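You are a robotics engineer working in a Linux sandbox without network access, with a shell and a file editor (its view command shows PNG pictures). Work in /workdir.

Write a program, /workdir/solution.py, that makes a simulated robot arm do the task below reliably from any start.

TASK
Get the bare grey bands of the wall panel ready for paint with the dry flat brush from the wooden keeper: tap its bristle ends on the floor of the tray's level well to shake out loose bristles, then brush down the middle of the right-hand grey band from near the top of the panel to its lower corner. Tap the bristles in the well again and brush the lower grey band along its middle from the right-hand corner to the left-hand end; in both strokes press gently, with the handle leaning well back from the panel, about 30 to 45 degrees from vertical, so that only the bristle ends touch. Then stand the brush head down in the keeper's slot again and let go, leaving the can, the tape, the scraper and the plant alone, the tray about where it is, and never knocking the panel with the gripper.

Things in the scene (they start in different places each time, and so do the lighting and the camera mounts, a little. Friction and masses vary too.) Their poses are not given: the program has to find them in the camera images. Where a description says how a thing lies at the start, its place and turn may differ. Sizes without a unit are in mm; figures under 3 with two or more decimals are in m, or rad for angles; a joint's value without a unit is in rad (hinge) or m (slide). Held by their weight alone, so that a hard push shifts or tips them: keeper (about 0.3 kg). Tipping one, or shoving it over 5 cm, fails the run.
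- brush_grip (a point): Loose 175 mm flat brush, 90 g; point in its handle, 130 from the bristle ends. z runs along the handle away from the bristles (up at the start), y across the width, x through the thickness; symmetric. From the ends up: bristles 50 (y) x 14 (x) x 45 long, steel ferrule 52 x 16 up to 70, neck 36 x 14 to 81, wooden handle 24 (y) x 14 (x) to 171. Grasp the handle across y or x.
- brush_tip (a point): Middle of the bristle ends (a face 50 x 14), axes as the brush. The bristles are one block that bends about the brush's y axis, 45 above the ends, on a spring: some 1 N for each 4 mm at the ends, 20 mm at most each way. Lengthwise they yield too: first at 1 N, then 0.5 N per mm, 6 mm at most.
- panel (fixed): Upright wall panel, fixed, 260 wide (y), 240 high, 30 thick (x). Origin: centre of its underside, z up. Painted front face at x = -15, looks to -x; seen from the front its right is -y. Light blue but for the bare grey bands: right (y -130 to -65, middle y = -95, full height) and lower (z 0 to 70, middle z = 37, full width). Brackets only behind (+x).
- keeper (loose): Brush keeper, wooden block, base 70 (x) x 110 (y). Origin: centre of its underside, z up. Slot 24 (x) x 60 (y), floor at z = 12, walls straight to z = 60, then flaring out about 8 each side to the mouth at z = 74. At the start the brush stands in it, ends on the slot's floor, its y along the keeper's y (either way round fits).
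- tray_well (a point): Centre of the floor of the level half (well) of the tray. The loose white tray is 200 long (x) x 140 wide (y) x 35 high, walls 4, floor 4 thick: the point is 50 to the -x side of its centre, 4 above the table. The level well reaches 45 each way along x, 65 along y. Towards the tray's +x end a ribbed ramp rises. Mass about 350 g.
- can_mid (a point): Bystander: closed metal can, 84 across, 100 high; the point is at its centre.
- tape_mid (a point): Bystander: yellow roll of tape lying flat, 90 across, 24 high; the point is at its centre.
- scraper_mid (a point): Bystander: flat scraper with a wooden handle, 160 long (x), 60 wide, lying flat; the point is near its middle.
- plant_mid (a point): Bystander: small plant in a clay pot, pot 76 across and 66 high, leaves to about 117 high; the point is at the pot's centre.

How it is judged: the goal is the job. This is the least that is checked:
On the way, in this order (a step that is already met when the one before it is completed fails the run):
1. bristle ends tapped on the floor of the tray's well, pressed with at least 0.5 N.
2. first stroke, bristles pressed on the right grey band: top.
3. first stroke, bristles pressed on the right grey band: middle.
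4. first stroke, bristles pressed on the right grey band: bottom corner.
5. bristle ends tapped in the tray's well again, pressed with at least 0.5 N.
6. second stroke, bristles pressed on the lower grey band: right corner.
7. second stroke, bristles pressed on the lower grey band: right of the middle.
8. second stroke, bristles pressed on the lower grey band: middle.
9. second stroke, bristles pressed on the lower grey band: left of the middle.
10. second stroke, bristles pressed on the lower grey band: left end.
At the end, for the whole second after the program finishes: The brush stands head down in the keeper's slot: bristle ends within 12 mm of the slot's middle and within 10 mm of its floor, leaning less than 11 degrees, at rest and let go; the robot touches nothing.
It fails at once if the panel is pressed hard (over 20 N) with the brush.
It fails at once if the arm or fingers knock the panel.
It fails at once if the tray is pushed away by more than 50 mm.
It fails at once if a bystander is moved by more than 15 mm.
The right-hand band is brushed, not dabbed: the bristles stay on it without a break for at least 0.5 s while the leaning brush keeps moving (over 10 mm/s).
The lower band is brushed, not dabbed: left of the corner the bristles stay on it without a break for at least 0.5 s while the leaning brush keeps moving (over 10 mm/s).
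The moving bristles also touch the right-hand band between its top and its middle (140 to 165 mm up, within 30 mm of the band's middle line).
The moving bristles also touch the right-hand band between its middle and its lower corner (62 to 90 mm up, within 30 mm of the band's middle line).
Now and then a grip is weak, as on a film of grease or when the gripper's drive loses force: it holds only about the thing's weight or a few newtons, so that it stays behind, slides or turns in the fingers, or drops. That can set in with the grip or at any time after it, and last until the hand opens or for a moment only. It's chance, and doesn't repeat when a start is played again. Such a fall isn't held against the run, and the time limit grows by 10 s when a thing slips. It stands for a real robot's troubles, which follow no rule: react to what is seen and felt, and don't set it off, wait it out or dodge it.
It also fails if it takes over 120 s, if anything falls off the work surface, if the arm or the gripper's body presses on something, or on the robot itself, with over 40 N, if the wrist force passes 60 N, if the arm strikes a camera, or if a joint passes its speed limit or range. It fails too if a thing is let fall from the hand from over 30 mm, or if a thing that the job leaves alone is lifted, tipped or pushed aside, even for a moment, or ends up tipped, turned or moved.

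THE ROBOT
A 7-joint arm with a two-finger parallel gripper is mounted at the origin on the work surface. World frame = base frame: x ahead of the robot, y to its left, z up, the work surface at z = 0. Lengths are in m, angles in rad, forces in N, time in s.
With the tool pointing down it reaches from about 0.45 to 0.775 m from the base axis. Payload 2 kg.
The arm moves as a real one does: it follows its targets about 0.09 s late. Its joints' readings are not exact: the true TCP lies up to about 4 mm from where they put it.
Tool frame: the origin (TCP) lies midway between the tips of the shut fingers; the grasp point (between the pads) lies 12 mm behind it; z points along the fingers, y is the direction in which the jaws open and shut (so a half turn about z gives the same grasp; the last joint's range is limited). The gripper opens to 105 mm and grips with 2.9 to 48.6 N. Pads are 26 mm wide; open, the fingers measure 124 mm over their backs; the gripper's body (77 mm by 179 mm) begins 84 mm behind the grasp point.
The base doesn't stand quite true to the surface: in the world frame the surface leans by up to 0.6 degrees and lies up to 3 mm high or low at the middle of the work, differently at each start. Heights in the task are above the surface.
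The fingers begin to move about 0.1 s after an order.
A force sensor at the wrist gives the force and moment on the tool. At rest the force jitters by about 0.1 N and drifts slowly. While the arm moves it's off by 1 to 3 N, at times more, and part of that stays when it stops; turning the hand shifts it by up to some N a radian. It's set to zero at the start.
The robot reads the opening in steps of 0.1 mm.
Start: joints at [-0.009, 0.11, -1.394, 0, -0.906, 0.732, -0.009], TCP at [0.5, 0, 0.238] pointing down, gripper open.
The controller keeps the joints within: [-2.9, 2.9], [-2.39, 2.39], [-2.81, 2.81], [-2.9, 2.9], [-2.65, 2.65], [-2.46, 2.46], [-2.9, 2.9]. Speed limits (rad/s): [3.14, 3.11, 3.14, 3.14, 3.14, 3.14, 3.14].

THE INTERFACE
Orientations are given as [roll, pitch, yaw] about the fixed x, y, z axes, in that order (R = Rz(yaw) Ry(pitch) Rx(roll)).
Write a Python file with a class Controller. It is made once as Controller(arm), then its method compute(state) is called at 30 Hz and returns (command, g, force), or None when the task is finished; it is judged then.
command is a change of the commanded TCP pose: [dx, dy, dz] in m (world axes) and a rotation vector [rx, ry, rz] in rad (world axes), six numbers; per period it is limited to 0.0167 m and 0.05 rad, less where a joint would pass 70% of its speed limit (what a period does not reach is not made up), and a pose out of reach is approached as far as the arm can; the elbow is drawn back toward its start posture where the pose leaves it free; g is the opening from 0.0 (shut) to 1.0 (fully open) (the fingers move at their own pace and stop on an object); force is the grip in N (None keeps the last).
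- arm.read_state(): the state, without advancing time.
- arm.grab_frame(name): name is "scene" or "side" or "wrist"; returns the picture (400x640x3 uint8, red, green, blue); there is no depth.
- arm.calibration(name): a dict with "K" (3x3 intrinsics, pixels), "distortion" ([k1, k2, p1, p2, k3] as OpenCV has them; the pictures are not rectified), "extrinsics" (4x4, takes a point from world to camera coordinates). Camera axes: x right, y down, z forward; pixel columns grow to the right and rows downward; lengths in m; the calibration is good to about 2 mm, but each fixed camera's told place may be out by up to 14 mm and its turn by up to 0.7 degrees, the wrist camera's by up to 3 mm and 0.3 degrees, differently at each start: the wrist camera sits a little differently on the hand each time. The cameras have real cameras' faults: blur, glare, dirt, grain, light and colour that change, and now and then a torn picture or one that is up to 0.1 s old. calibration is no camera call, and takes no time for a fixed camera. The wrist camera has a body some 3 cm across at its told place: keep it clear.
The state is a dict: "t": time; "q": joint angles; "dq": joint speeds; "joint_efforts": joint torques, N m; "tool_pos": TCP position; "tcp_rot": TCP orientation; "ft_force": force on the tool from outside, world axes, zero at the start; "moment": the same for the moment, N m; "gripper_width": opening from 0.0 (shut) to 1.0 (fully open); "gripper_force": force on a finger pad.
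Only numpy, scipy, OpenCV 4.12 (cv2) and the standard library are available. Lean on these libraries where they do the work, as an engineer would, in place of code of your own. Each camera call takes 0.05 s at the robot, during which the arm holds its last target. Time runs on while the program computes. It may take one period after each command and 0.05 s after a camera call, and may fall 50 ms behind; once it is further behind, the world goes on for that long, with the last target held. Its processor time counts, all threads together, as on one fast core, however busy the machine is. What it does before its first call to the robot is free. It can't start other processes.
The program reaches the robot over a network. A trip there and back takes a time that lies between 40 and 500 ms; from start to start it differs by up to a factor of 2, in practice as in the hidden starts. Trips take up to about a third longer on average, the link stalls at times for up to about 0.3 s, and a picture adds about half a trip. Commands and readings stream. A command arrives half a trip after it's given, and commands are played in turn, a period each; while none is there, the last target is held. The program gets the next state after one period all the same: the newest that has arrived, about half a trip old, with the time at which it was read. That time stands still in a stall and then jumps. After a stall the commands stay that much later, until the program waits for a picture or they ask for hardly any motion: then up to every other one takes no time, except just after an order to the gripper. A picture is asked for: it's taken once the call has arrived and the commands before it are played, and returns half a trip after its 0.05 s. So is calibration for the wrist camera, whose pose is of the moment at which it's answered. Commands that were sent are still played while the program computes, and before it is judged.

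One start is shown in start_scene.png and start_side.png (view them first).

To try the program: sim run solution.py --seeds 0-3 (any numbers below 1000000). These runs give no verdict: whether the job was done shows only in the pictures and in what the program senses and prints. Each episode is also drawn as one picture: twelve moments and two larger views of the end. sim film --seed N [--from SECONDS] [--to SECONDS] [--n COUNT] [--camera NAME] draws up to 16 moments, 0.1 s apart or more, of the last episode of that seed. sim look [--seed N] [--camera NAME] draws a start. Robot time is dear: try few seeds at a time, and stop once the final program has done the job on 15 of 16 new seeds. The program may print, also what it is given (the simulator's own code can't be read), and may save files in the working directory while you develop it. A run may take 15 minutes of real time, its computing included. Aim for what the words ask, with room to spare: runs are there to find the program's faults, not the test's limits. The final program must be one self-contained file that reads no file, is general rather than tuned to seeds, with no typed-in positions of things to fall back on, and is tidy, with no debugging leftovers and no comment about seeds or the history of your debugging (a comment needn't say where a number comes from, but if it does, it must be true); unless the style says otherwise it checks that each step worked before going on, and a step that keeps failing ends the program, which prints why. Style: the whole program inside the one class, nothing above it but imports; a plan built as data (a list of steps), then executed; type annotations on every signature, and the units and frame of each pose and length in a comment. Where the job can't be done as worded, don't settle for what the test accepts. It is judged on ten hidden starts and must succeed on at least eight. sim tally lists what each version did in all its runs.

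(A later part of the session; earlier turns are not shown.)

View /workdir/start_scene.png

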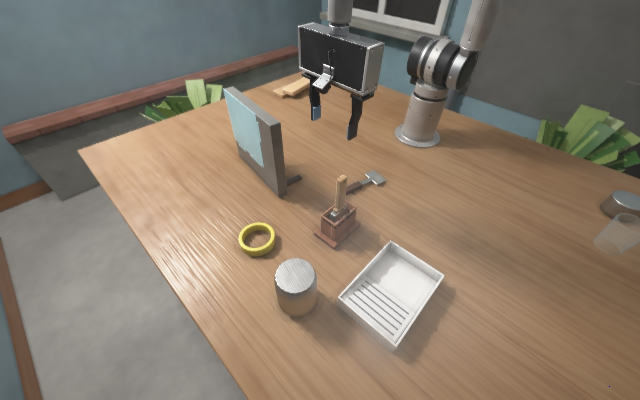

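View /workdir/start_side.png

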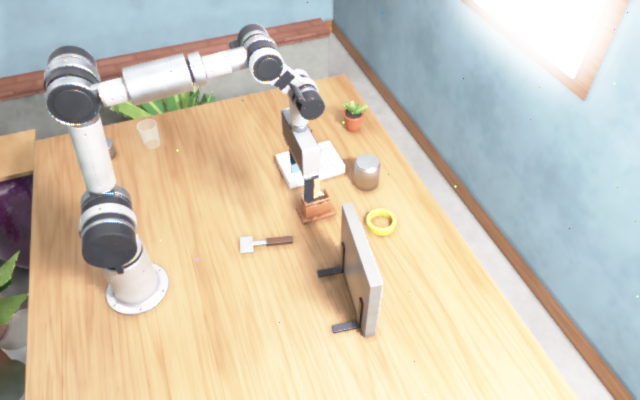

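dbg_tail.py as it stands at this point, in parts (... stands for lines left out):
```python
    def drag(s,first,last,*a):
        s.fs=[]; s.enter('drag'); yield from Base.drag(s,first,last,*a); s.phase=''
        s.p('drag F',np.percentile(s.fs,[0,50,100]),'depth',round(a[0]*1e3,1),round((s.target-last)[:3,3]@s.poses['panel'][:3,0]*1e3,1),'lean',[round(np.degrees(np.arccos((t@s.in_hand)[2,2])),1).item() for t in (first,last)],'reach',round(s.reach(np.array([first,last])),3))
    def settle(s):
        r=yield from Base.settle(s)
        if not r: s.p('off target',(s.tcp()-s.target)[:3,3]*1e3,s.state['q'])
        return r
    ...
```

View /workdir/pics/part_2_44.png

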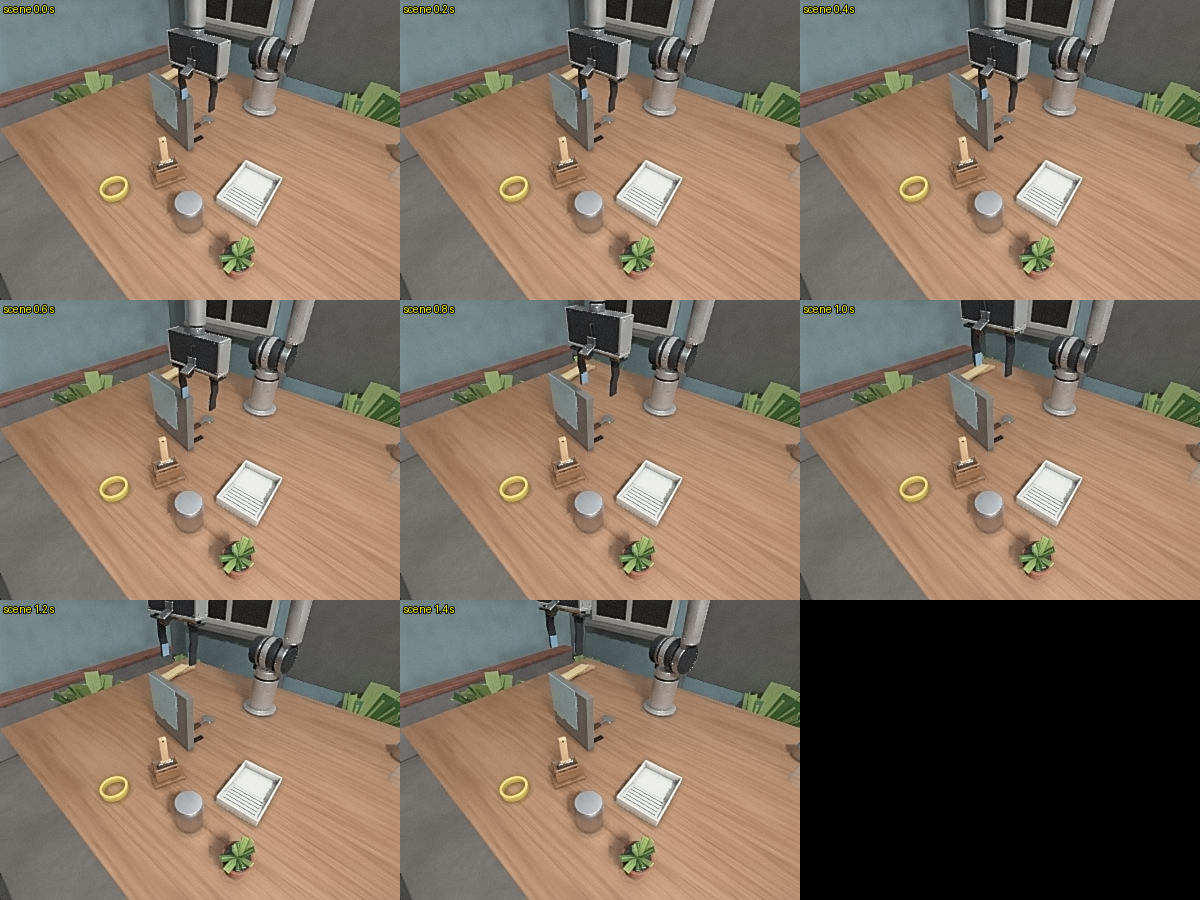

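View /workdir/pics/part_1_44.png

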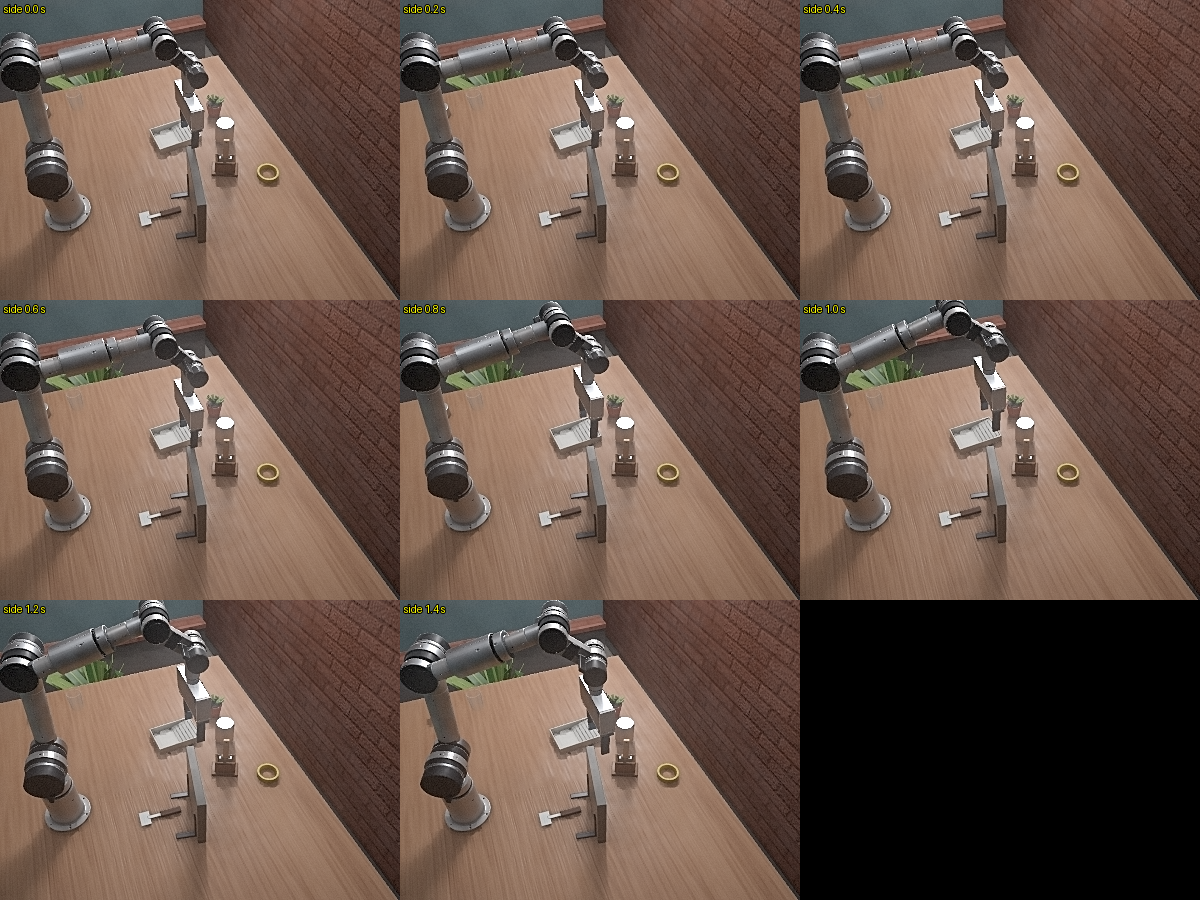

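```bash
cd /workdir; python3 - <<'E'
from ed import *
between("        if not self.cameras:\n","        fixed = [self.look",'''        high = self.raised(self.target, max(0, 0.35 - self.target[2, 3]))  # m: well above the panel
        right, left = (self.pose((*spot, 0, 0, -0.07)) @ self.DOWN for spot in self.LOOKOUTS)
        yield from self.move([high, right], guarded=False)
        self.force_zero = self.wrench()[:3]  # the sensor may have been zeroed with a finger touching
        self.cameras = {name: dict(self.arm.calibration(name)) for name in ("scene", "side", "wrist")}
        self.state = self.arm.read_state()
        self.cameras["wrist"]["extrinsics"] = self.cameras["wrist"]["extrinsics"] @ self.tcp()
        close = [self.look("wrist")]
        yield from self.move([left])
        close.append(self.look("wrist"))
''')
rep('''    HAND_OUTLINE = ''','''    LOOKOUTS = ((0.485, -0.18, 0.375), (0.51, 0.20, 0.32))  # m, world: TCP over each half of the reach
    HAND_OUTLINE = ''')
rep('''        self.state: dict = {}
''','''        self.grip_force: Optional[float] = None      # N, commanded
        self.force_zero: Optional[np.ndarray] = None  # N, world axes: the reading in free air
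        self.state: dict = {}
''')
rep("self.opening / self.JAWS, self.GRIP_FORCE)","self.opening / self.JAWS, self.grip_force)")
rep("tuple[np.ndarray, float, float]]","tuple[np.ndarray, float, Optional[float]]]")
rep("            self.opening = 0.0\n","            self.opening, self.grip_force = 0.0, self.GRIP_FORCE\n")
rep("self.force_zero: Optional[np.ndarray] = None  #","self.force_zero = np.zeros(3)                #")
rep("np.linalg.norm(self.wrench(2)[:3]) > self.CRASH_FORCE:","np.linalg.norm(self.wrench(2)[:3] - self.force_zero) > self.CRASH_FORCE:")
rep('''    def settle(self) -> Motion:''','''    def settle(self, guarded: bool = True) -> Motion:''')
rep('''            yield from self.command(self.target)
            error''','''            yield from self.command(self.target, guarded)
            error''')
rep("(yield from self.settle()):","(yield from self.settle(guarded)):")
save()
E
sed -i 's/def settle(s):/def settle(s,*a):/; s/Base.settle(s)/Base.settle(s,*a)/' dbg_tail.py; sed -n 1,560p solution.py
```

```bash
cd /workdir; sed -n '380,760p' solution.py
```

```text
import itertools
from collections import deque
from typing import Any, Generator, Iterable, Optional, Sequence

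import cv2
import numpy as np
from scipy.optimize import differential_evolution
from scipy.spatial.transform import Rotation


class Controller:
    """Dusts the panel's two grey bands with the brush and stands the brush back in its keeper.

    Units are m, rad, N and s unless a comment says otherwise. A pose is a 4x4 matrix, in the
    world frame unless a comment says otherwise. A place is a pose written as
    (x, y, z, heading, roll, pitch), with R = Rz(heading) Rx(roll) Ry(pitch). The things' frames
    are those of the task; the brush's is at brush_grip, the tray's at the centre of its underside.

    The brush is gripped across its width with the hand tilted. A hand that points nearly straight
    down then leans the handle back from the panel, whose face looks away from the robot.
    """

    Motion = Generator[np.ndarray, None, Any]  # yields one command (m, rad; world axes) a period
    View = dict[str, Any]                      # a picture with its camera and its edge maps
    Shape = dict[str, np.ndarray]              # boxes and edge samples (m, the thing's frame)

    class Fault(Exception):
        """A step did not work."""

    # Robot.
    RATE = 30.0                                # Hz
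    DOWN = np.diag([-1.0, 1.0, -1.0, 1.0])     # TCP pose that points down, wrist camera towards +x
    SHOULDER = np.array([0.0, 0.0, 0.271])     # m, world
    WRIST_BACK = 0.327                         # m, tool frame: TCP back to the last bending joint
    SENSOR_BACK = 0.20                         # m, tool frame: TCP back to the force sensor
    PAD_BACK = 0.012                           # m, tool frame: TCP back to the grasp point
    LINKS = (0.355, 0.470)                     # m, shoulder to elbow, elbow to wrist
    REACH = (0.30, 0.835)                      # m, usable distance from shoulder to wrist
    TWIST = 2.7                                # rad, usable turn of the last joint
    JOINT_SPEED = 1.5                          # rad/s, well below where commands are cut short
    JAWS = 0.105                               # m, full opening
    GRIP_FORCE = 45.0                          # N
    CRASH_FORCE = 14.0                         # N, a wrist force that stops any move
    LOOKOUTS = ((0.485, -0.18, 0.375), (0.51, 0.20, 0.32))  # m, world: TCP over each half of the reach
    HAND_OUTLINE = np.array([                  # pixels, wrist picture: hidden by the open hand
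        (0, 400), (0, 345), (75, 345), (80, 318), (170, 312), (190, 262), (240, 218), (275, 222),
        (275, 290), (235, 335), (295, 335), (295, 226), (405, 226), (410, 216), (440, 218),
        (505, 275), (535, 310), (625, 314), (640, 340), (640, 400)])

    # Job.
    GROUNDWARD = np.array([0.0, 0.0, -1.0])    # world
    TILTS = np.radians([41, 37, 33])           # rad, hand against handle in a working grip
    TIP = 0.130                                # m, brush frame: grip down to the bristle ends
    HANDLE = 0.024                             # m, brush frame: the handle's width (y)
    SLOT_FLOOR = 0.012                         # m, keeper frame (z)
    WELL = (-0.050, 0.0, 0.004)                # m, tray frame
    FACE = -0.015                              # m, panel frame (x)
    RIGHT_BAND = ((-0.095, 0.212), (-0.095, 0.035))  # m, panel frame: a stroke's (y, z), from and to
    LOWER_BAND = ((-0.097, 0.036), (0.102, 0.036))   # m, panel frame: a stroke's (y, z), from and to
    CLUTTER = 0.120                            # m, world: no loose thing but the brush is taller
    TRAVEL = 0.145                             # m, world: lowest point of what travels
    STANDOFF = 0.025                           # m, bristles to the panel's face before a stroke
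    PRESS = 2.2                                # N, on the panel during a stroke
    BRISTLES = 400.0                           # N/m, the leaning bristles along the panel's normal
    ATTEMPTS = 5                               # of one step
    LAST_LOOK = 108.0                          # s, after this there is no time to check the end

    BINS = 12                                  # edge directions in an edge map

    def __init__(self, arm: Any) -> None:
        cv2.setNumThreads(1)
        self.arm = arm
        self.shapes = self.build_shapes()
        self.poses: dict[str, np.ndarray] = {}       # thing -> pose, world
        self.cameras: dict[str, dict] = {}           # extrinsics from world; the wrist's from tool
        self.first_views: dict[str, Controller.View] = {}
        self.status = "unseen"                       # of the brush: later a key of remedies
        self.grasp_heading = 0.0                     # rad, world: the hand's at the last grasp
        self.slips = 0                               # seen since the last grasp
        self.face_range = (-0.014, 0.022)            # m, panel frame (x): about the face as seen
        self.in_hand = np.eye(4)                     # the brush's pose, tool frame
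        self.slides = np.array([                     # poses it can slip to, tool frame
            self.grip(tilt, (x, 0, z)) for tilt, x, z in itertools.product(
                np.radians(np.arange(-100, 101, 4)), (-0.006, 0, 0.006), np.arange(-5, 7) * 0.008)])
        self.target = np.eye(4)                      # commanded TCP pose, world
        self.opening = self.JAWS                     # m, commanded
        self.grip_force: Optional[float] = None      # N, commanded
        self.force_zero = np.zeros(3)                # N, world axes: the reading in free air
        self.state: dict = {}
        self.wrenches: deque = deque(maxlen=6)       # latest force (N) and moment (N m), world axes
        self.remedies = {                            # state of the brush -> what to do about it
            "lost": self.find_brush,                 # out of the hand, whereabouts unknown
            "fallen": self.pick_up,                  # found outside the keeper
            "stowed": self.pick_up,                  # standing in the keeper
            "slipped": self.inspect_grip,            # in the hand, perhaps no longer as gripped
            "awry": self.stow,                       # in the hand, but the grip is unfit for work
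            "held": self.stow,                       # in the hand, fit for work
        }
        self.program = self.execute(self.build_plan())

    # ------------------------------------------------------------------ plan

    def build_plan(self) -> list[dict]:
        """Each step: its action, its arguments and the states of the brush it can start from."""
        steps = [
            ("survey the table", self.survey, (), ("unseen",)),
            ("take the brush", self.pick_up, (), ("stowed", "fallen")),
            ("tap in the well", self.tap, (), ("held",)),
            ("brush the right-hand band", self.stroke, self.RIGHT_BAND, ("held",)),
            ("tap in the well again", self.tap, (), ("held",)),
            ("brush the lower band", self.stroke, self.LOWER_BAND, ("held",)),
            ("put the brush back", self.stow, (), ("held", "awry", "stowed")),
            ("see that it stands", self.confirm, (), ("stowed",)),
        ]
        return [dict(zip(("name", "action", "args", "needs"), step)) for step in steps]

    def execute(self, plan: list[dict]) -> Motion:
        """Runs the steps; after a fault it gets the brush back under control and repeats one."""
        self.target = self.tcp()
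        for step in plan:
            for _ in range(self.ATTEMPTS):
                try:
                    while self.status not in step["needs"]:
                        yield from self.remedies[self.status]()
                    yield from step["action"](*step["args"])
                    print(f"{self.state['t']:5.1f} s  done: {step['name']}")
                    break
                except self.Fault as fault:
                    print(f"{self.state['t']:5.1f} s  {step['name']}: {fault}")
            else:
                print(f"Giving up: '{step['name']}' failed {self.ATTEMPTS} times.")
                return

    def compute(self, state: dict) -> Optional[tuple[np.ndarray, float, Optional[float]]]:
        if state["t"] != self.state.get("t"):
            self.wrenches.append(np.r_[state["ft_force"], state["moment"]])
        self.state = state
        command = next(self.program, None)
        return None if command is None else (command, self.opening / self.JAWS, self.grip_force)

    # ------------------------------------------------------------------ steps

    def survey(self) -> Motion:
        """Finds the panel, the tray and the keeper, and corrects the fixed cameras against them."""
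        high = self.raised(self.target, max(0, 0.35 - self.target[2, 3]))  # m: well above the panel
        right, left = (self.pose((*spot, 0, 0, -0.07)) @ self.DOWN for spot in self.LOOKOUTS)
        yield from self.move([high, right], guarded=False)
        self.force_zero = self.wrench()[:3]  # the sensor may have been zeroed with a finger touching
        self.cameras = {name: dict(self.arm.calibration(name)) for name in ("scene", "side", "wrist")}
        self.state = self.arm.read_state()
        self.cameras["wrist"]["extrinsics"] = self.cameras["wrist"]["extrinsics"] @ self.tcp()
        close = [self.look("wrist")]
        yield from self.move([left])
        close.append(self.look("wrist"))
        fixed = [self.look("scene"), self.look("side")]

        found = {"panel": self.search(close + fixed, "panel", 0.010, 5,
                                      span=(0.012, 0.03, 0.006, 0.1, 0, 0)),
                 "tray": self.search(close, "tray", 0.010, 6),
                 "full keeper": self.search(close, "full keeper", 0.007, 12)}
        for name, (pose, _) in found.items():
            pose, _ = self.refine(close, name, pose, (0.008, 0.020, 0.008, 0.05, 0, 0), 1, 30)
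            pose, _ = self.refine(close, name, pose, (0.004, 0.004, 0.006, 0.04, 0, 0), 0, 30)
            if max(self.support(view, self.visible(view, name, pose), pose[None], 1)[0]
                   for view in close) < 0.18:
                raise self.Fault(f"the {name} is not in sight")
            self.poses[name.split()[-1]] = pose
        self.poses["brush"] = self.stowed_pose()
        for view in fixed:
            self.correct_camera(view)
        self.first_views = {view["camera"]: view for view in fixed}
        self.first_views.update(right=close[0], left=close[1])
        self.orient("panel", close + fixed)
        self.orient("tray", close + fixed)
        self.status = "stowed"

    def pick_up(self) -> Motion:
        """Takes the brush out of the keeper or, if it fell, from where it is."""
        grasp, in_hand, fit_for_work = self.choose_grasp()
        lying = grasp[2, 3] < 0.06
        self.opening = 0.039 if lying else 0.060  # m
        at_handle = np.linalg.norm((grasp - self.target)[:3, 3]) < 0.05  # just after letting go
        if not (at_handle and grasp[:3, 1] @ self.target[:3, 1] > 0.98):
            yield from self.travel(self.lifted(self.raised(grasp, 0.09)), 0.10 * at_handle)
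        try:
            yield from self.move([self.raised(grasp, 0.012 * lying)], speed=0.16)
            if lying:
                met = yield from self.touch(self.GROUNDWARD, 0.012, 4.0, self.wrench(), by_moment=False)
                yield from self.move([self.raised(self.tcp(), 0.002) if met is not None else grasp])
            self.opening, self.grip_force = 0.0, self.GRIP_FORCE
            yield from self.await_fingers()
            if abs(self.width() - self.HANDLE) > 0.004:
                raise self.Fault("the fingers missed the handle")
        except self.Fault:
            self.status = "lost"
            raise
        self.in_hand, self.slips = in_hand, 0
        self.grasp_heading = self.place(grasp @ self.DOWN)[3]
        self.status = "held" if fit_for_work else "awry"
        yield from self.move([self.lifted(self.target)], speed=0.2, settle=fit_for_work)
        if fit_for_work:
            self.check_grip()

    def tap(self) -> Motion:
        """Presses the upright brush's bristle ends on the floor of the well."""
        upright = self.choose_tapping()
        yield from self.travel(self.lifted(self.tool_for(upright)))
        self.check_grip()
        yield from self.move([self.raised(self.tool_for(upright), 0.011)], speed=0.2)
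        if (yield from self.touch(self.GROUNDWARD, 0.026, 1.0, self.wrench())) is None:
            self.status = "slipped"
            raise self.Fault("the bristles did not reach the well's floor")
        yield from self.wait(0.15)

    def stroke(self, start: Sequence[float], end: Sequence[float]) -> Motion:
        """Brushes the panel from start to end, each (y, z) in m in the panel frame."""
        inward = self.poses["panel"][:3, 0]
        yield from self.travel(self.lifted(self.shifted(self.stroke_pose(*start), -self.STANDOFF * inward)))
        self.check_grip()
        first, last = self.stroke_pose(*start), self.stroke_pose(*end)
        near, far = self.face_range
        try:
            yield from self.move([self.shifted(first, near * inward)], speed=0.18)
            unloaded = self.wrench()
            come = yield from self.touch(inward, far - near, 0.7, unloaded)
            if come is None:
                raise self.Fault("the bristles did not reach the panel")
            face = near + come - 0.9 / self.BRISTLES  # m: they are bent by the time they are felt
            depth = face + self.PRESS / self.BRISTLES
            yield from self.move([self.shifted(first, depth * inward)], settle=False)
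            yield from self.drag(first, last, depth, unloaded)
            self.face_range = (face - 0.010, face + 0.015)
        except self.Fault:
            self.status = "slipped" if self.status == "held" else self.status
            yield from self.leave_panel()
            raise
        yield from self.leave_panel()

    def leave_panel(self) -> Motion:
        """Backs off the face and rises before the right-hand band, where the reach is best."""
        away = self.shifted(self.target, -(self.STANDOFF + 0.005) * self.poses["panel"][:3, 0])
        back = self.shifted(self.lifted(away), self.along_panel(away, self.RIGHT_BAND[0][0]))
        yield from self.move([away, self.raised(away, min(0.035, back[2, 3] - away[2, 3])), back],
                             speed=0.22, settle=False, guarded=False)

    def stow(self) -> Motion:
        """Stands the brush in the keeper's slot and lets go."""
        if self.status == "stowed":
            return
        for _ in range(3):
            yield from self.travel(self.lifted(self.choose_stowing(self.in_hand)[1]))
            if self.measure_grip() < 0.015:
                break
        standing = self.choose_stowing(self.in_hand)[1]
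        yield from self.move([self.raised(standing, 0.075)], speed=0.18)
        depth = yield from self.touch(self.GROUNDWARD, 0.0765, 3.5, self.wrench(), speed=0.045,
< truncated lines 257-313 >
...s([90, 0, 72, 22, 48, 104]):  # from upright; the likeliest first
            height = 0.010 * np.sin(lean) + 0.085 * abs(np.cos(lean))  # m, of its middle
            rest = self.pose((0, 0, height, 0, 0, lean)) @ self.pose((0, 0, self.TIP - 0.085))
            fit = self.search(views, "brush", 0.009, 10, rest, last_known[:2],
                              (0.025, 0.012, 0.012, 0.3, 0.12, 0.25))
            pose, score = max((pose, score), fit, key=lambda found: found[1])
            if score > 0.3:
                break
        self.poses["brush"] = pose
        aside = pose[:3, 3] + (0, 0.10 if self.target[1, 3] < pose[1, 3] else -0.10, 0)
        close.append((yield from self.look_down_at(aside)))
        pose, _ = self.refine(close + fixed, "brush", pose, (0.02, 0.01, 0.012, 0.4, 0.1, 0.2), 1, 40)
        pose, score = self.refine(close + fixed, "brush", pose, (0.005,) * 3 + (0.15, 0.04, 0.06), 0)
        if score < 0.2:
            raise self.Fault("the fallen brush is not in sight")
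        self.poses["brush"], self.status = pose, "fallen"

    # ------------------------------------------------------------------ choice of poses

    def grip(self, tilt: float, offset: Sequence[float] = (0, 0, 0)) -> np.ndarray:
        """The brush's pose, tool frame, for a hand tilted about the jaws' axis against the handle.

        offset: the grasp point in m, brush frame.
        """
        return np.linalg.inv(self.pose((*offset, 0, 0, -tilt)) @ self.DOWN
                             @ self.pose((0, 0, self.PAD_BACK)))

    def tool_for(self, brush: np.ndarray) -> np.ndarray:
        """The TCP pose that puts the held brush at a pose (both world)."""
        return brush @ np.linalg.inv(self.in_hand)

    def stowed_pose(self) -> np.ndarray:
        """The pose (world) of the brush standing in the middle of the slot."""
        return self.poses["keeper"] @ self.pose((0, 0, self.SLOT_FLOOR + self.TIP))

    def choose_tapping(self) -> np.ndarray:
        """The pose (world) of the brush upright in the well, turned so that the hand has room."""
        well = (self.poses["tray"] @ self.pose(self.WELL))[:3, 3]
        panel_heading = self.place(self.poses["panel"] @ self.pose((0, 0, 0, np.pi)))[3]
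        hand_heading = self.place(self.target @ self.DOWN)[3]
        options = []
        for heading in np.radians(np.arange(-120, 121, 10)):
            brush = self.pose((*well, heading)) @ self.pose((0, 0, self.TIP))
            tool = self.tool_for(brush)
            swing = abs(heading - hand_heading) + 1.2 * abs(heading - panel_heading)
            options.append((min(self.margin([tool, self.lifted(tool)]), 0.04) - 0.003 * swing, brush))
        return max(options, key=lambda option: option[0])[1]

    def choose_stowing(self, in_hand: np.ndarray) -> tuple[float, np.ndarray]:
        """The margin (m) and TCP pose (world) to stand the brush, by choice as it was taken."""
        options = []
        for turn in (0, np.pi):
            tool = self.stowed_pose() @ self.pose((0, 0, 0, turn)) @ np.linalg.inv(in_hand)
            margin = self.margin([tool, self.raised(tool, self.TRAVEL - self.SLOT_FLOOR)],
                                 self.bystanders())
            swing = abs(self.place(tool @ self.DOWN)[3] - self.grasp_heading)
            options.append((min(margin, 0.010) - 0.003 * swing, margin, tool))
        return max(options, key=lambda option: option[0])[1:]

    def choose_grasp(self) -> tuple[np.ndarray, np.ndarray, bool]:
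        """The TCP pose (world), the brush's pose (tool frame) and whether that suits the strokes.

        An upright brush gets a working grip if there is room; else any that takes it to the keeper.
        """
        upright = self.poses["brush"][2, 2] > 0.9
        surface = np.mean([self.poses[name][2, 3] for name in ("panel", "tray", "keeper")])
        floor = max(surface, self.poses["brush"][2, 3] - 0.03)  # m, world: under the handle
        self.poses["tray walls"] = self.poses["tray"]
        things = ["keeper", "tray walls", *self.bystanders()]
        working = self.TILTS if upright else (), (0,), True
        rescue = np.radians(np.arange(-100, 101, 10)), (0, -0.018, -0.033, 0.022), False
        for tilts, offsets, fit_for_work in (working, rescue):
            best = (-np.inf,)
            for tilt, along, turn in itertools.product(tilts, offsets, (0, np.pi)):
                brush = self.poses["brush"] @ self.pose((0, 0, 0, turn))
                tool = brush @ np.linalg.inv(self.grip(tilt, (0, 0, along)))
                if tool[2, 2] > -0.6 or self.reach(tool) < 0:
                    continue
                awkward = (0.006 * abs(tilt - self.TILTS[0] * fit_for_work) + 0.1 * abs(along)
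                           + 0.002 * abs(self.place(tool @ self.DOWN)[3]))  # m of margin it is worth
                if 0.015 - awkward < best[0]:
                    continue
                lowest = tool[2, 3] - 0.013 * abs(tool[2, 0]) - 0.030 * abs(tool[2, 1])
                tool = self.raised(tool, max(0, floor + 0.002 - lowest))
                in_hand = np.linalg.inv(tool) @ brush
                way_up = [self.raised(tool, z) for z in (0, 0.04, 0.09, 0.14)]
                margin = min(self.margin(way_up, things), self.choose_stowing(in_hand)[0])
                worth = min(margin, 0.015) - awkward
                if margin > 0 and worth > best[0]:
                    best = (worth, tool, in_hand, fit_for_work)
            if len(best) > 1:
                return best[1:]
        raise self.Fault("there is no room to grasp the brush")

    def stroke_pose(self, y: float, z: float) -> np.ndarray:
        """TCP pose (world) with the leaning bristles just on the face at y, z (m, panel frame)."""
        for lean in np.radians([39, 38, 37, 36, 35, 34]):
            half_thickness = 0.007 * np.cos(lean)
            ends = self.poses["panel"] @ self.pose((self.FACE - half_thickness, y, z, np.pi, 0, lean))
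            tool = self.tool_for(ends @ self.pose((0, 0, self.TIP)))
            if self.reach(self.shifted(tool, -self.STANDOFF * self.poses["panel"][:3, 0])) > 0.01:
                break
        return tool

    def along_panel(self, tool: np.ndarray, y: float) -> np.ndarray:
        """The shift (m, world) that takes a TCP pose (world) rightwards to y (m, panel frame)."""
        panel = self.poses["panel"]
        return min(0, y - (np.linalg.inv(panel) @ tool)[1, 3]) * panel[:3, 1]

    def bystanders(self) -> list[str]:
        return [name for name in ("can", "tape", "scraper", "plant") if name in self.poses]

    def holding(self) -> bool:
        return self.status in ("held", "slipped", "awry")

    def posture(self, tools: np.ndarray) -> dict[str, np.ndarray]:
        """Roughly how the arm stands at TCP poses (world): points in m, world; angles in rad."""
        tools = tools.reshape(-1, 4, 4)
        wrist = tools[:, :3, 3] - self.WRIST_BACK * tools[:, :3, 2] - self.SHOULDER
        distance = np.linalg.norm(wrist, axis=1)
        upper, lower = self.LINKS
        bend = np.arccos(np.clip((upper ** 2 + distance ** 2 - lower ** 2) / (2 * upper * distance), -1, 1))
        azimuth, pitch = np.arctan2(wrist[:, 1], wrist[:, 0]), np.arccos(wrist[:, 2] / distance) - bend
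        elbow = upper * np.c_[np.cos(azimuth) * np.sin(pitch), np.sin(azimuth) * np.sin(pitch), np.cos(pitch)]
        hinge = np.einsum("ni,nij->nj", np.cross(wrist - elbow, tools[:, :3, 2]), tools[:, :3, :3])
        forearm = np.vstack([self.SHOULDER + elbow + share * (wrist - elbow) for share in (0.3, 0.55, 0.8)])
        return {"distance": distance, "azimuth": azimuth, "bend": bend, "forearm": forearm,
                "twist": np.arctan2(hinge[:, 0], hinge[:, 1]),       # of the last joint
                "kink": np.linalg.norm(hinge, axis=1) / lower}       # 0 with the wrist straight

    def reach(self, tools: np.ndarray) -> float:
        """The least room (m) that TCP poses (world) leave within the arm's working range."""
        arm = self.posture(tools)
        return float(min(arm["distance"].min() - self.REACH[0], self.REACH[1] - arm["distance"].max(),
                         0.2 * (self.TWIST - np.abs(arm["twist"]).max()),
                         0.25 * (arm["kink"].min() - 0.3),
                         self.distance(arm["forearm"], "panel") - 0.08))

    def body(self, tools: np.ndarray, with_brush: bool) -> np.ndarray:
        """Points (m, world) on the hand, and on the held brush, at TCP poses (world)."""
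        points = self.shapes["hand"]["edges"][:, :3]
        if with_brush:
            points = np.vstack([points, self.apply(self.in_hand, self.shapes["brush"]["sparse"])])
        return np.vstack([self.apply(tool, points) for tool in tools.reshape(-1, 4, 4)])

    def distance(self, points: np.ndarray, name: str) -> float:
        """The least distance (m, negative inside) of points (m, world) from a thing."""
        local = self.apply(np.linalg.inv(self.poses[name]), points)
        if name in ("can", "tape", "plant"):  # round
            local = np.c_[np.hypot(local[:, 0], local[:, 1]), np.zeros(len(local)), local[:, 2]]
        least = np.inf
        for low, high in self.shapes[name]["boxes"]:
            gap = np.maximum(low - local, local - high)
            outside = np.linalg.norm(np.maximum(gap, 0), axis=1)
            least = min(least, (outside + np.minimum(gap.max(axis=1), 0)).min())
        return float(least)

    def margin(self, tools: Sequence[np.ndarray], things: Sequence[str] = ()) -> float:
        """The least room (m) of the hand at TCP poses (world): reach, panel and other things."""
        tools = np.array(tools)
        points = self.body(tools, False)
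        low = points[points[:, 2] < self.CLUTTER + 0.04]
        wrist_height = (tools[:, 2, 3] - self.WRIST_BACK * tools[:, 2, 2]).min()
        return min(self.reach(tools), self.distance(points, "panel") - 0.008, wrist_height - 0.075,
                   *(self.distance(low, name) for name in things if len(low)))

    def room(self, tools: np.ndarray) -> float:
        """The least room (m) while travelling through TCP poses (world)."""
        points = self.body(tools, self.holding())
        things = ["panel"] + ["brush"] * (self.status in ("stowed", "fallen"))
        return min(self.reach(tools) + 0.02, points[:, 2].min() - self.CLUTTER + 0.005,
                   *(self.distance(points, name) for name in things))

    def lifted(self, tool: np.ndarray) -> np.ndarray:
        """A TCP pose (world), raised until the hand and what it holds are at travelling height."""
        return self.raised(tool, max(0, self.TRAVEL - self.body(tool, self.holding())[:, 2].min()))

    # ------------------------------------------------------------------ motion

    def command(self, tool: np.ndarray, guarded: bool = True) -> Motion:
        """One period's command towards a TCP pose (world); watches for a drop and for a crash."""
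        if guarded and self.holding():
            self.poses["brush"] = self.tcp() @ self.in_hand
            if abs(self.width() - self.HANDLE) > 0.006:
                self.status = "lost"
                raise self.Fault("the brush is no longer between the fingers")
        sinking = tool[2, 3] < self.target[2, 3] + 1e-4
        if guarded and sinking and np.linalg.norm(self.wrench(2)[:3] - self.force_zero) > self.CRASH_FORCE:
            raise self.Fault("the hand ran into something")
        turn = Rotation.from_matrix(tool[:3, :3] @ self.target[:3, :3].T).as_rotvec()
        step = np.r_[tool[:3, 3] - self.target[:3, 3], turn]
        self.target = tool
        yield step

    def wait(self, seconds: float) -> Motion:
        for _ in range(round(seconds * self.RATE)):
            yield from self.command(self.target)

    def path(self, tools: Sequence[np.ndarray], speed: float, ramp: float = 0.4) -> np.ndarray:
        """TCP poses (world), one a period, through the given ones with rounded corners."""
        places = np.array([self.place(tool @ self.DOWN) for tool in tools])
        places = np.vstack([np.linspace(*leg, 13) for leg in zip(places, places[1:])])
        legs = np.diff(places, axis=0)
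        arm = self.posture(self.pose(places) @ self.DOWN)
        joints = np.unwrap([1.3 * arm["azimuth"], 1.2 * arm["bend"], arm["twist"]])
        times = np.max([np.linalg.norm(legs[:, :3], axis=1) / speed,
                        np.linalg.norm(legs[:, 3:], axis=1) / min(5 * speed, 1.3),
                        np.abs(np.diff(joints)).max(axis=0) / self.JOINT_SPEED], axis=0)
        times = np.r_[0, np.cumsum(times + 1e-6)]
        window = np.hanning(round(ramp * self.RATE) + 2)[1:-1]
        ticks = np.arange(2 - len(window), np.ceil(times[-1] * self.RATE) + len(window)) / self.RATE
        smooth = [np.convolve(np.interp(ticks, times, column), window / window.sum(), "valid")
                  for column in places.T]
        return self.pose(np.transpose(smooth)) @ self.DOWN

    def move(self, tools: Sequence[np.ndarray], speed: float = 0.34, settle: bool = True,
             guarded: bool = True) -> Motion:
        """Moves through TCP poses (world); with settle, makes sure that the last one is reached."""
        for _ in range(3):
            for tool in self.path([self.target, *tools], speed):
                yield from self.command(tool, guarded)
            if not settle or (yield from self.settle(guarded)):
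                return
            tools, speed = tools[-1:], 0.1
        raise self.Fault("the arm does not reach its target")

    def settle(self, guarded: bool = True) -> Motion:
        """Waits for the arm to rest; returns whether on its target, else takes its pose as target."""
        begun = self.state["t"]
        while True:
            yield from self.command(self.target, guarded)
            error = np.linalg.inv(self.tcp()) @ self.target
            on_target = (np.linalg.norm(error[:3, 3]) < 0.0022
                         and Rotation.from_matrix(error[:3, :3]).magnitude() < 0.012)
            still, waited = np.abs(self.state["dq"]).max() < 0.025, self.state["t"] - begun
            if (still and (on_target or waited > 1.2)) or waited > 3.0:
                self.target = self.target if on_target else self.tcp()
                return on_target

    def travel(self, goal: np.ndarray, rise: float = 0.0) -> Motion:
        """Goes to a TCP pose (world): straight up, by at least rise (m), then clear of the panel."""
        start = self.lifted(self.raised(self.target, rise))
        beside = [self.shifted(tool, self.along_panel(tool, -0.22))  # beyond the right-hand end
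                  for tool in (start, goal)]
        hub = self.shifted(start, self.along_panel(start, -0.30))  # with room to turn the hand
        hub[:2, 3] *= min(1, 0.6 / np.linalg.norm(hub[:2, 3]))
        best = (-np.inf, [goal])
        for lift, vias in itertools.product((0, 0.04, 0.09, 0.14),
```

```text
        self.poses["tray walls"] = self.poses["tray"]
        things = ["keeper", "tray walls", *self.bystanders()]
        working = self.TILTS if upright else (), (0,), True
        rescue = np.radians(np.arange(-100, 101, 10)), (0, -0.018, -0.033, 0.022), False
        for tilts, offsets, fit_for_work in (working, rescue):
            best = (-np.inf,)
            for tilt, along, turn in itertools.product(tilts, offsets, (0, np.pi)):
                brush = self.poses["brush"] @ self.pose((0, 0, 0, turn))
                tool = brush @ np.linalg.inv(self.grip(tilt, (0, 0, along)))
                if tool[2, 2] > -0.6 or self.reach(tool) < 0:
                    continue
                awkward = (0.006 * abs(tilt - self.TILTS[0] * fit_for_work) + 0.1 * abs(along)
                           + 0.002 * abs(self.place(tool @ self.DOWN)[3]))  # m of margin it is worth
                if 0.015 - awkward < best[0]:
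                    continue
                lowest = tool[2, 3] - 0.013 * abs(tool[2, 0]) - 0.030 * abs(tool[2, 1])
                tool = self.raised(tool, max(0, floor + 0.002 - lowest))
                in_hand = np.linalg.inv(tool) @ brush
                way_up = [self.raised(tool, z) for z in (0, 0.04, 0.09, 0.14)]
                margin = min(self.margin(way_up, things), self.choose_stowing(in_hand)[0])
                worth = min(margin, 0.015) - awkward
                if margin > 0 and worth > best[0]:
                    best = (worth, tool, in_hand, fit_for_work)
            if len(best) > 1:
                return best[1:]
        raise self.Fault("there is no room to grasp the brush")

    def stroke_pose(self, y: float, z: float) -> np.ndarray:
        """TCP pose (world) with the leaning bristles just on the face at y, z (m, panel frame)."""
        for lean in np.radians([39, 38, 37, 36, 35, 34]):
            half_thickness = 0.007 * np.cos(lean)
            ends = self.poses["panel"] @ self.pose((self.FACE - half_thickness, y, z, np.pi, 0, lean))
            tool = self.tool_for(ends @ self.pose((0, 0, self.TIP)))
            if self.reach(self.shifted(tool, -self.STANDOFF * self.poses["panel"][:3, 0])) > 0.01:
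                break
        return tool

    def along_panel(self, tool: np.ndarray, y: float) -> np.ndarray:
        """The shift (m, world) that takes a TCP pose (world) rightwards to y (m, panel frame)."""
        panel = self.poses["panel"]
        return min(0, y - (np.linalg.inv(panel) @ tool)[1, 3]) * panel[:3, 1]

    def bystanders(self) -> list[str]:
        return [name for name in ("can", "tape", "scraper", "plant") if name in self.poses]

    def holding(self) -> bool:
        return self.status in ("held", "slipped", "awry")

    def posture(self, tools: np.ndarray) -> dict[str, np.ndarray]:
        """Roughly how the arm stands at TCP poses (world): points in m, world; angles in rad."""
        tools = tools.reshape(-1, 4, 4)
        wrist = tools[:, :3, 3] - self.WRIST_BACK * tools[:, :3, 2] - self.SHOULDER
        distance = np.linalg.norm(wrist, axis=1)
        upper, lower = self.LINKS
        bend = np.arccos(np.clip((upper ** 2 + distance ** 2 - lower ** 2) / (2 * upper * distance), -1, 1))
        azimuth, pitch = np.arctan2(wrist[:, 1], wrist[:, 0]), np.arccos(wrist[:, 2] / distance) - bend
        elbow = upper * np.c_[np.cos(azimuth) * np.sin(pitch), np.sin(azimuth) * np.sin(pitch), np.cos(pitch)]
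        hinge = np.einsum("ni,nij->nj", np.cross(wrist - elbow, tools[:, :3, 2]), tools[:, :3, :3])
        forearm = np.vstack([self.SHOULDER + elbow + share * (wrist - elbow) for share in (0.3, 0.55, 0.8)])
        return {"distance": distance, "azimuth": azimuth, "bend": bend, "forearm": forearm,
                "twist": np.arctan2(hinge[:, 0], hinge[:, 1]),       # of the last joint
                "kink": np.linalg.norm(hinge, axis=1) / lower}       # 0 with the wrist straight

    def reach(self, tools: np.ndarray) -> float:
        """The least room (m) that TCP poses (world) leave within the arm's working range."""
        arm = self.posture(tools)
        return float(min(arm["distance"].min() - self.REACH[0], self.REACH[1] - arm["distance"].max(),
                         0.2 * (self.TWIST - np.abs(arm["twist"]).max()),
                         0.25 * (arm["kink"].min() - 0.3),
                         self.distance(arm["forearm"], "panel") - 0.08))

    def body(self, tools: np.ndarray, with_brush: bool) -> np.ndarray:
        """Points (m, world) on the hand, and on the held brush, at TCP poses (world)."""
        points = self.shapes["hand"]["edges"][:, :3]
        if with_brush:
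            points = np.vstack([points, self.apply(self.in_hand, self.shapes["brush"]["sparse"])])
        return np.vstack([self.apply(tool, points) for tool in tools.reshape(-1, 4, 4)])

    def distance(self, points: np.ndarray, name: str) -> float:
        """The least distance (m, negative inside) of points (m, world) from a thing."""
        local = self.apply(np.linalg.inv(self.poses[name]), points)
        if name in ("can", "tape", "plant"):  # round
            local = np.c_[np.hypot(local[:, 0], local[:, 1]), np.zeros(len(local)), local[:, 2]]
        least = np.inf
        for low, high in self.shapes[name]["boxes"]:
            gap = np.maximum(low - local, local - high)
            outside = np.linalg.norm(np.maximum(gap, 0), axis=1)
            least = min(least, (outside + np.minimum(gap.max(axis=1), 0)).min())
        return float(least)

    def margin(self, tools: Sequence[np.ndarray], things: Sequence[str] = ()) -> float:
        """The least room (m) of the hand at TCP poses (world): reach, panel and other things."""
        tools = np.array(tools)
        points = self.body(tools, False)
        low = points[points[:, 2] < self.CLUTTER + 0.04]
        wrist_height = (tools[:, 2, 3] - self.WRIST_BACK * tools[:, 2, 2]).min()
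        return min(self.reach(tools), self.distance(points, "panel") - 0.008, wrist_height - 0.075,
                   *(self.distance(low, name) for name in things if len(low)))

    def room(self, tools: np.ndarray) -> float:
        """The least room (m) while travelling through TCP poses (world)."""
        points = self.body(tools, self.holding())
        things = ["panel"] + ["brush"] * (self.status in ("stowed", "fallen"))
        return min(self.reach(tools) + 0.02, points[:, 2].min() - self.CLUTTER + 0.005,
                   *(self.distance(points, name) for name in things))

    def lifted(self, tool: np.ndarray) -> np.ndarray:
        """A TCP pose (world), raised until the hand and what it holds are at travelling height."""
        return self.raised(tool, max(0, self.TRAVEL - self.body(tool, self.holding())[:, 2].min()))

    # ------------------------------------------------------------------ motion

    def command(self, tool: np.ndarray, guarded: bool = True) -> Motion:
        """One period's command towards a TCP pose (world); watches for a drop and for a crash."""
        if guarded and self.holding():
            self.poses["brush"] = self.tcp() @ self.in_hand
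            if abs(self.width() - self.HANDLE) > 0.006:
                self.status = "lost"
                raise self.Fault("the brush is no longer between the fingers")
        sinking = tool[2, 3] < self.target[2, 3] + 1e-4
        if guarded and sinking and np.linalg.norm(self.wrench(2)[:3] - self.force_zero) > self.CRASH_FORCE:
            raise self.Fault("the hand ran into something")
        turn = Rotation.from_matrix(tool[:3, :3] @ self.target[:3, :3].T).as_rotvec()
        step = np.r_[tool[:3, 3] - self.target[:3, 3], turn]
        self.target = tool
        yield step

    def wait(self, seconds: float) -> Motion:
        for _ in range(round(seconds * self.RATE)):
            yield from self.command(self.target)

    def path(self, tools: Sequence[np.ndarray], speed: float, ramp: float = 0.4) -> np.ndarray:
        """TCP poses (world), one a period, through the given ones with rounded corners."""
        places = np.array([self.place(tool @ self.DOWN) for tool in tools])
        places = np.vstack([np.linspace(*leg, 13) for leg in zip(places, places[1:])])
        legs = np.diff(places, axis=0)
        arm = self.posture(self.pose(places) @ self.DOWN)
        joints = np.unwrap([1.3 * arm["azimuth"], 1.2 * arm["bend"], arm["twist"]])
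        times = np.max([np.linalg.norm(legs[:, :3], axis=1) / speed,
                        np.linalg.norm(legs[:, 3:], axis=1) / min(5 * speed, 1.3),
                        np.abs(np.diff(joints)).max(axis=0) / self.JOINT_SPEED], axis=0)
        times = np.r_[0, np.cumsum(times + 1e-6)]
        window = np.hanning(round(ramp * self.RATE) + 2)[1:-1]
        ticks = np.arange(2 - len(window), np.ceil(times[-1] * self.RATE) + len(window)) / self.RATE
        smooth = [np.convolve(np.interp(ticks, times, column), window / window.sum(), "valid")
                  for column in places.T]
        return self.pose(np.transpose(smooth)) @ self.DOWN

    def move(self, tools: Sequence[np.ndarray], speed: float = 0.34, settle: bool = True,
             guarded: bool = True) -> Motion:
        """Moves through TCP poses (world); with settle, makes sure that the last one is reached."""
        for _ in range(3):
            for tool in self.path([self.target, *tools], speed):
                yield from self.command(tool, guarded)
            if not settle or (yield from self.settle(guarded)):
                return
            tools, speed = tools[-1:], 0.1
        raise self.Fault("the arm does not reach its target")

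    def settle(self, guarded: bool = True) -> Motion:
        """Waits for the arm to rest; returns whether on its target, else takes its pose as target."""
        begun = self.state["t"]
        while True:
            yield from self.command(self.target, guarded)
            error = np.linalg.inv(self.tcp()) @ self.target
            on_target = (np.linalg.norm(error[:3, 3]) < 0.0022
                         and Rotation.from_matrix(error[:3, :3]).magnitude() < 0.012)
            still, waited = np.abs(self.state["dq"]).max() < 0.025, self.state["t"] - begun
            if (still and (on_target or waited > 1.2)) or waited > 3.0:
                self.target = self.target if on_target else self.tcp()
                return on_target

    def travel(self, goal: np.ndarray, rise: float = 0.0) -> Motion:
        """Goes to a TCP pose (world): straight up, by at least rise (m), then clear of the panel."""
        start = self.lifted(self.raised(self.target, rise))
        beside = [self.shifted(tool, self.along_panel(tool, -0.22))  # beyond the right-hand end
                  for tool in (start, goal)]
        hub = self.shifted(start, self.along_panel(start, -0.30))  # with room to turn the hand
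        hub[:2, 3] *= min(1, 0.6 / np.linalg.norm(hub[:2, 3]))
        best = (-np.inf, [goal])
        for lift, vias in itertools.product((0, 0.04, 0.09, 0.14),
                                            ([], beside[:1], beside[1:], beside, [beside[0], hub])):
            way = [self.raised(tool, lift) for tool in (start, *vias, goal)] + [goal]
            room = self.room(self.path([start, *way], 0.28)[::3])
            best = max(best, (room - 0.01 * lift, way), key=lambda option: option[0])
            if room > min(0.02, self.room(np.array([start, goal])) - 0.002):
                break
        if best[0] < min(0.004, self.room(start) - 0.002):
            raise self.Fault("there is no clear way")
        yield from self.move([start, *best[1]], speed=0.25 if self.status == "awry" else 0.34)

    def await_fingers(self) -> Motion:
        """Waits until the fingers have reached their opening or have stopped on something."""
        begun = changed = self.state["t"]
        width = self.width()
        while self.state["t"] - begun < 2.5 and abs(self.width() - self.opening) > 0.003:
            yield np.zeros(6)
            if abs(self.width() - width) > 0.0004:
                changed, width = self.state["t"], self.width()
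            if changed > begun and self.state["t"] - changed > 0.25:
                return

    def pressure(self, direction: np.ndarray, unloaded: np.ndarray, by_moment: bool) -> float:
        """The force (N) with which the bristle ends press along a direction (world).

        While the arm moves, the moment that this force makes is far steadier than the force reading.
        """
        change = self.wrench(3) - unloaded
        ends = self.apply(self.in_hand, np.array([[0, 0, -self.TIP]]))[0]
        lever = self.target[:3, :3] @ (ends + (0, 0, self.SENSOR_BACK))
        per_newton = -np.r_[direction, np.cross(lever, direction)]
        weight = np.repeat([1.0, 500.0 * by_moment], 3)
        return float(change @ (weight * per_newton) / (per_newton @ (weight * per_newton)))

    def touch(self, direction: np.ndarray, span: float, force: float, unloaded: np.ndarray,
              speed: float = 0.015, by_moment: bool = True) -> Motion:
        """Creeps up to span (m) along a direction (world) until the bristle ends press with force.

        Returns how far (m) the arm had come, or None if nothing was met. The target never runs far
        ahead of the last reading, so a stalled link cannot drive the brush in.
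        """
        start, sent, deadline = self.target, 0.0, self.state["t"] + 2 * span / speed + 2
        while self.state["t"] < deadline:
            come = float((self.state["tool_pos"] - start[:3, 3]) @ direction)
            if self.pressure(direction, unloaded, by_moment) > force:
                return come
            if come > span - 0.002:
                break
            sent = max(sent, min(sent + speed / self.RATE, come + 0.33 * speed, span))
            yield from self.command(self.shifted(start, sent * direction))
        return None

    def drag(self, first: np.ndarray, last: np.ndarray, depth: float, unloaded: np.ndarray) -> Motion:
        """Goes from one TCP pose to the other (world), adjusting depth (m) to keep up the pressure."""
        inward = self.poses["panel"][:3, 0]
        tools = self.path([first, last], 0.065, ramp=0.6)
        read, begun_at = self.state["t"], depth
        for tool in [*tools, *[last] * 8]:
            force = self.pressure(inward, unloaded, True)
            if not 0.5 < force < 7.0 or abs(depth - begun_at) > 0.009:
                raise self.Fault(f"the bristles do not bear evenly on the panel ({force:.1f} N)")
            elapsed, read = min(self.state["t"] - read, 0.07), self.state["t"]
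            depth += (self.PRESS - force) / self.BRISTLES * elapsed / 0.9
            yield from self.command(self.shifted(tool, depth * inward))

    # ------------------------------------------------------------------ sensing

    def tcp(self) -> np.ndarray:
        """The TCP's pose as read (world)."""
        pose = self.pose(self.state["tool_pos"])
        pose[:3, :3] = Rotation.from_euler("xyz", self.state["tcp_rot"]).as_matrix()
        return pose

    def width(self) -> float:
        """The opening as read (m)."""
        return self.state["gripper_width"] * self.JAWS

    def wrench(self, count: int = 5) -> np.ndarray:
        """The mean of the latest readings of force (N) and moment (N m), world axes."""
        return np.mean(list(self.wrenches)[-count:], axis=0)

    def check_grip(self) -> None:
        """Brings the brush's pose in the hand up to date; faults if the grip will not do."""
        self.slips += self.measure_grip() > 0.010
        flaw = self.grip_flaw()
        if flaw:
            self.status = "awry"
            raise self.Fault(flaw)

    def grip_flaw(self) -> str:
        """Why the strokes cannot be made with the present grip; empty if they can."""
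        _, _, slide, _, _, pitch = self.place(np.linalg.inv(self.in_hand) @ self.pose((0, 0, -self.PAD_BACK))
                                              @ self.DOWN)
        if self.state["gripper_force"] < 0.7 * self.GRIP_FORCE:
            return "the grip has gone weak"
        if self.slips > 1:
            return "the brush keeps moving in the fingers"
        corners = [self.stroke_pose(*point) for point in (*self.RIGHT_BAND, *self.LOWER_BAND)]
        if abs(slide) > 0.012 or not 0.5 < -pitch < 0.87 or (self.slips and self.margin(corners) < 0.012):
            return "the brush has moved too far in the fingers"
        return ""

    def measure_grip(self) -> float:
        """Finds the brush between the pads; returns how far (m) its ends have moved."""
        views = [self.novel(self.look(camera)) for camera in ("scene", "side")]
        self.state = self.arm.read_state()
        tool = self.tcp()
        expected = tool @ self.in_hand
        _, unmoved = self.refine(views, "brush", expected, (0.003, 0.003, 0.004, 0, 0, 0.02), 1, 8)
        scores = sum(self.support(view, self.shapes["brush"]["sparse"], tool @ self.slides, 2)
                     for view in views)
        pose, score = max((self.refine(views, "brush", tool @ self.slides[i],
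                                       (0.003, 0.003, 0.006, 0, 0, 0.06), 1, 10)
                           for i in np.argsort(scores)[:-5:-1]), key=lambda fit: fit[1])
        ends = np.array([[0, 0, -self.TIP]])
        shift = np.linalg.norm(self.apply(pose, ends) - self.apply(expected, ends))
        if shift < 0.005 or score < unmoved + 0.03:
            return 0.0
        self.in_hand = np.linalg.inv(tool) @ pose
        self.in_hand[1, 3] = 0.0
        return float(shift)

    def sees_brush_stowed(self, views: list[View], least_score: float) -> bool:
        """Whether the brush stands in the keeper; if so, the poses of both are brought up to date."""
        keeper, _ = self.refine(views, "full keeper", self.poses["keeper"],
                                (0.012, 0.012, 0, 0.2, 0, 0), 1)
        keeper, _ = self.refine(views, "keeper", keeper, (0.005, 0.005, 0, 0.1, 0, 0), 0, 12)
        floor = keeper @ self.pose((0, 0, self.SLOT_FLOOR))
        ends, score = self.refine(views, "stowed brush", floor, (0.005, 0.005, 0.004, 0.06, 0.08, 0.16), 1)
        if score < least_score:
            return False
        self.poses.update(keeper=keeper, brush=ends @ self.pose((0, 0, self.TIP)))
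        return True

    def look_down_at(self, point: np.ndarray) -> Motion:
        """Returns a wrist view from as nearly above a point (m, world) as the arm reaches."""
        spot = point[:2] - (0.085, 0)  # m, world: the camera is ahead of the TCP
        spot *= np.clip(np.linalg.norm(spot), 0.45, 0.72) / np.linalg.norm(spot)
        yield from self.travel(self.pose((*spot, 0.29)) @ self.DOWN)
        return self.look("wrist")

    def find_bystanders(self) -> None:
        """Finds the things to keep away from while a fallen brush is picked up."""
        for name, height, low, high in (("plant", 0.095, (33, 70, 25), (75, 255, 255)),  # m, HSV
                                        ("tape", 0.020, (22, 110, 50), (36, 255, 255))):
            votes = np.zeros((130, 220), np.float32)
            spots = np.mgrid[0.3:0.95:130j, -0.55:0.55:220j, height:height:1j].reshape(3, -1).T
            for view in self.first_views.values():
                hue = cv2.inRange(cv2.cvtColor(view["picture"], cv2.COLOR_RGB2HSV), low, high)
                pixels = np.float32(self.project(view, spots)).reshape(*votes.shape, 2)
                votes += cv2.remap(hue, pixels, None, cv2.INTER_NEAREST)
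            votes = cv2.GaussianBlur(votes ** 2, (0, 0), 8)
            self.poses[name] = self.pose((*spots[votes.argmax(), :2], 0))
        views = [self.without(view, ("panel", "tray", "keeper", "plant"))
                 for view in self.first_views.values()]
        self.poses["tape"] = self.refine(views, "tape", self.poses["tape"],
                                         (0.03, 0.03, 0, 0, 0, 0), 1)[0]
        views = [self.without(view, ("tape",)) for view in views]
        self.poses["can"] = self.search(views, "can", 0.008, 180)[0]
        views = [self.without(view, ("can",)) for view in views]
        self.poses["scraper"] = self.search(views, "scraper", 0.010, 12)[0]

    def orient(self, name: str, views: list[View]) -> None:
        """Settles which way round a thing stands: by the panel's paint or by the tray's ribs."""
        def evidence(pose: np.ndarray) -> float:
            if name == "tray":
                return sum(self.support(view, self.shapes["ribs"]["edges"], pose[None], 2)[0]
                           for view in views)
            paint = self.apply(pose, np.array([[self.FACE, 0.0, 0.16], [self.FACE, -0.1, 0.12]]))
            total = 0.0
            for view in views:
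                if np.linalg.inv(view["extrinsics"] @ pose)[0, 3] < -0.1:
                    blue, bare = (np.log(cv2.getRectSubPix(view["picture"], (3, 3), tuple(pixel))
                                         .mean(axis=(0, 1)) + 10) for pixel in self.project(view, paint))
                    total += (blue - bare) @ (-1, 0.5, 0.5)
            return total
        self.poses[name] = max((self.poses[name] @ self.pose((0, 0, 0, turn)) for turn in (0, np.pi)),
                               key=evidence)

    def correct_camera(self, view: View) -> None:
        """Moves a fixed camera until it sees the things where the wrist camera saw them."""
        things = (("panel", "panel"), ("tray", "tray"), ("keeper", "full keeper"))
        centre = self.pose(np.mean([self.poses[name][:3, 3] for name, _ in things], axis=0))
        edges = []
        for name, shape in things:
            seen = self.visible(view, shape, self.poses[name])
            pose = np.linalg.inv(centre) @ self.poses[name]
            edges.append(np.c_[self.apply(pose, seen), seen[:, 3:] @ pose[:3, :3].T])
        self.shapes["all"] = {"boxes": np.empty((0, 2, 3)), "edges": np.vstack(edges)}
        seen_at, _ = self.refine([view], "all", centre, (0.02,) * 3 + (0.012,) * 3, 2)
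        seen_at, _ = self.refine([view], "all", seen_at, (0.008,) * 3 + (0.01,) * 3, 0, 35)
        view["extrinsics"] = view["extrinsics"] @ seen_at @ np.linalg.inv(centre)
        self.cameras[view["camera"]]["extrinsics"] = view["extrinsics"]

    # ------------------------------------------------------------------ edge matching

    def look(self, camera: str) -> View:
        """Takes a picture. Its maps hold the edge strength by direction, at three blurs."""
        lens = self.cameras[camera]
        picture = cv2.undistort(self.arm.grab_frame(camera), lens["K"], lens["distortion"])
        extrinsics = lens["extrinsics"]
```

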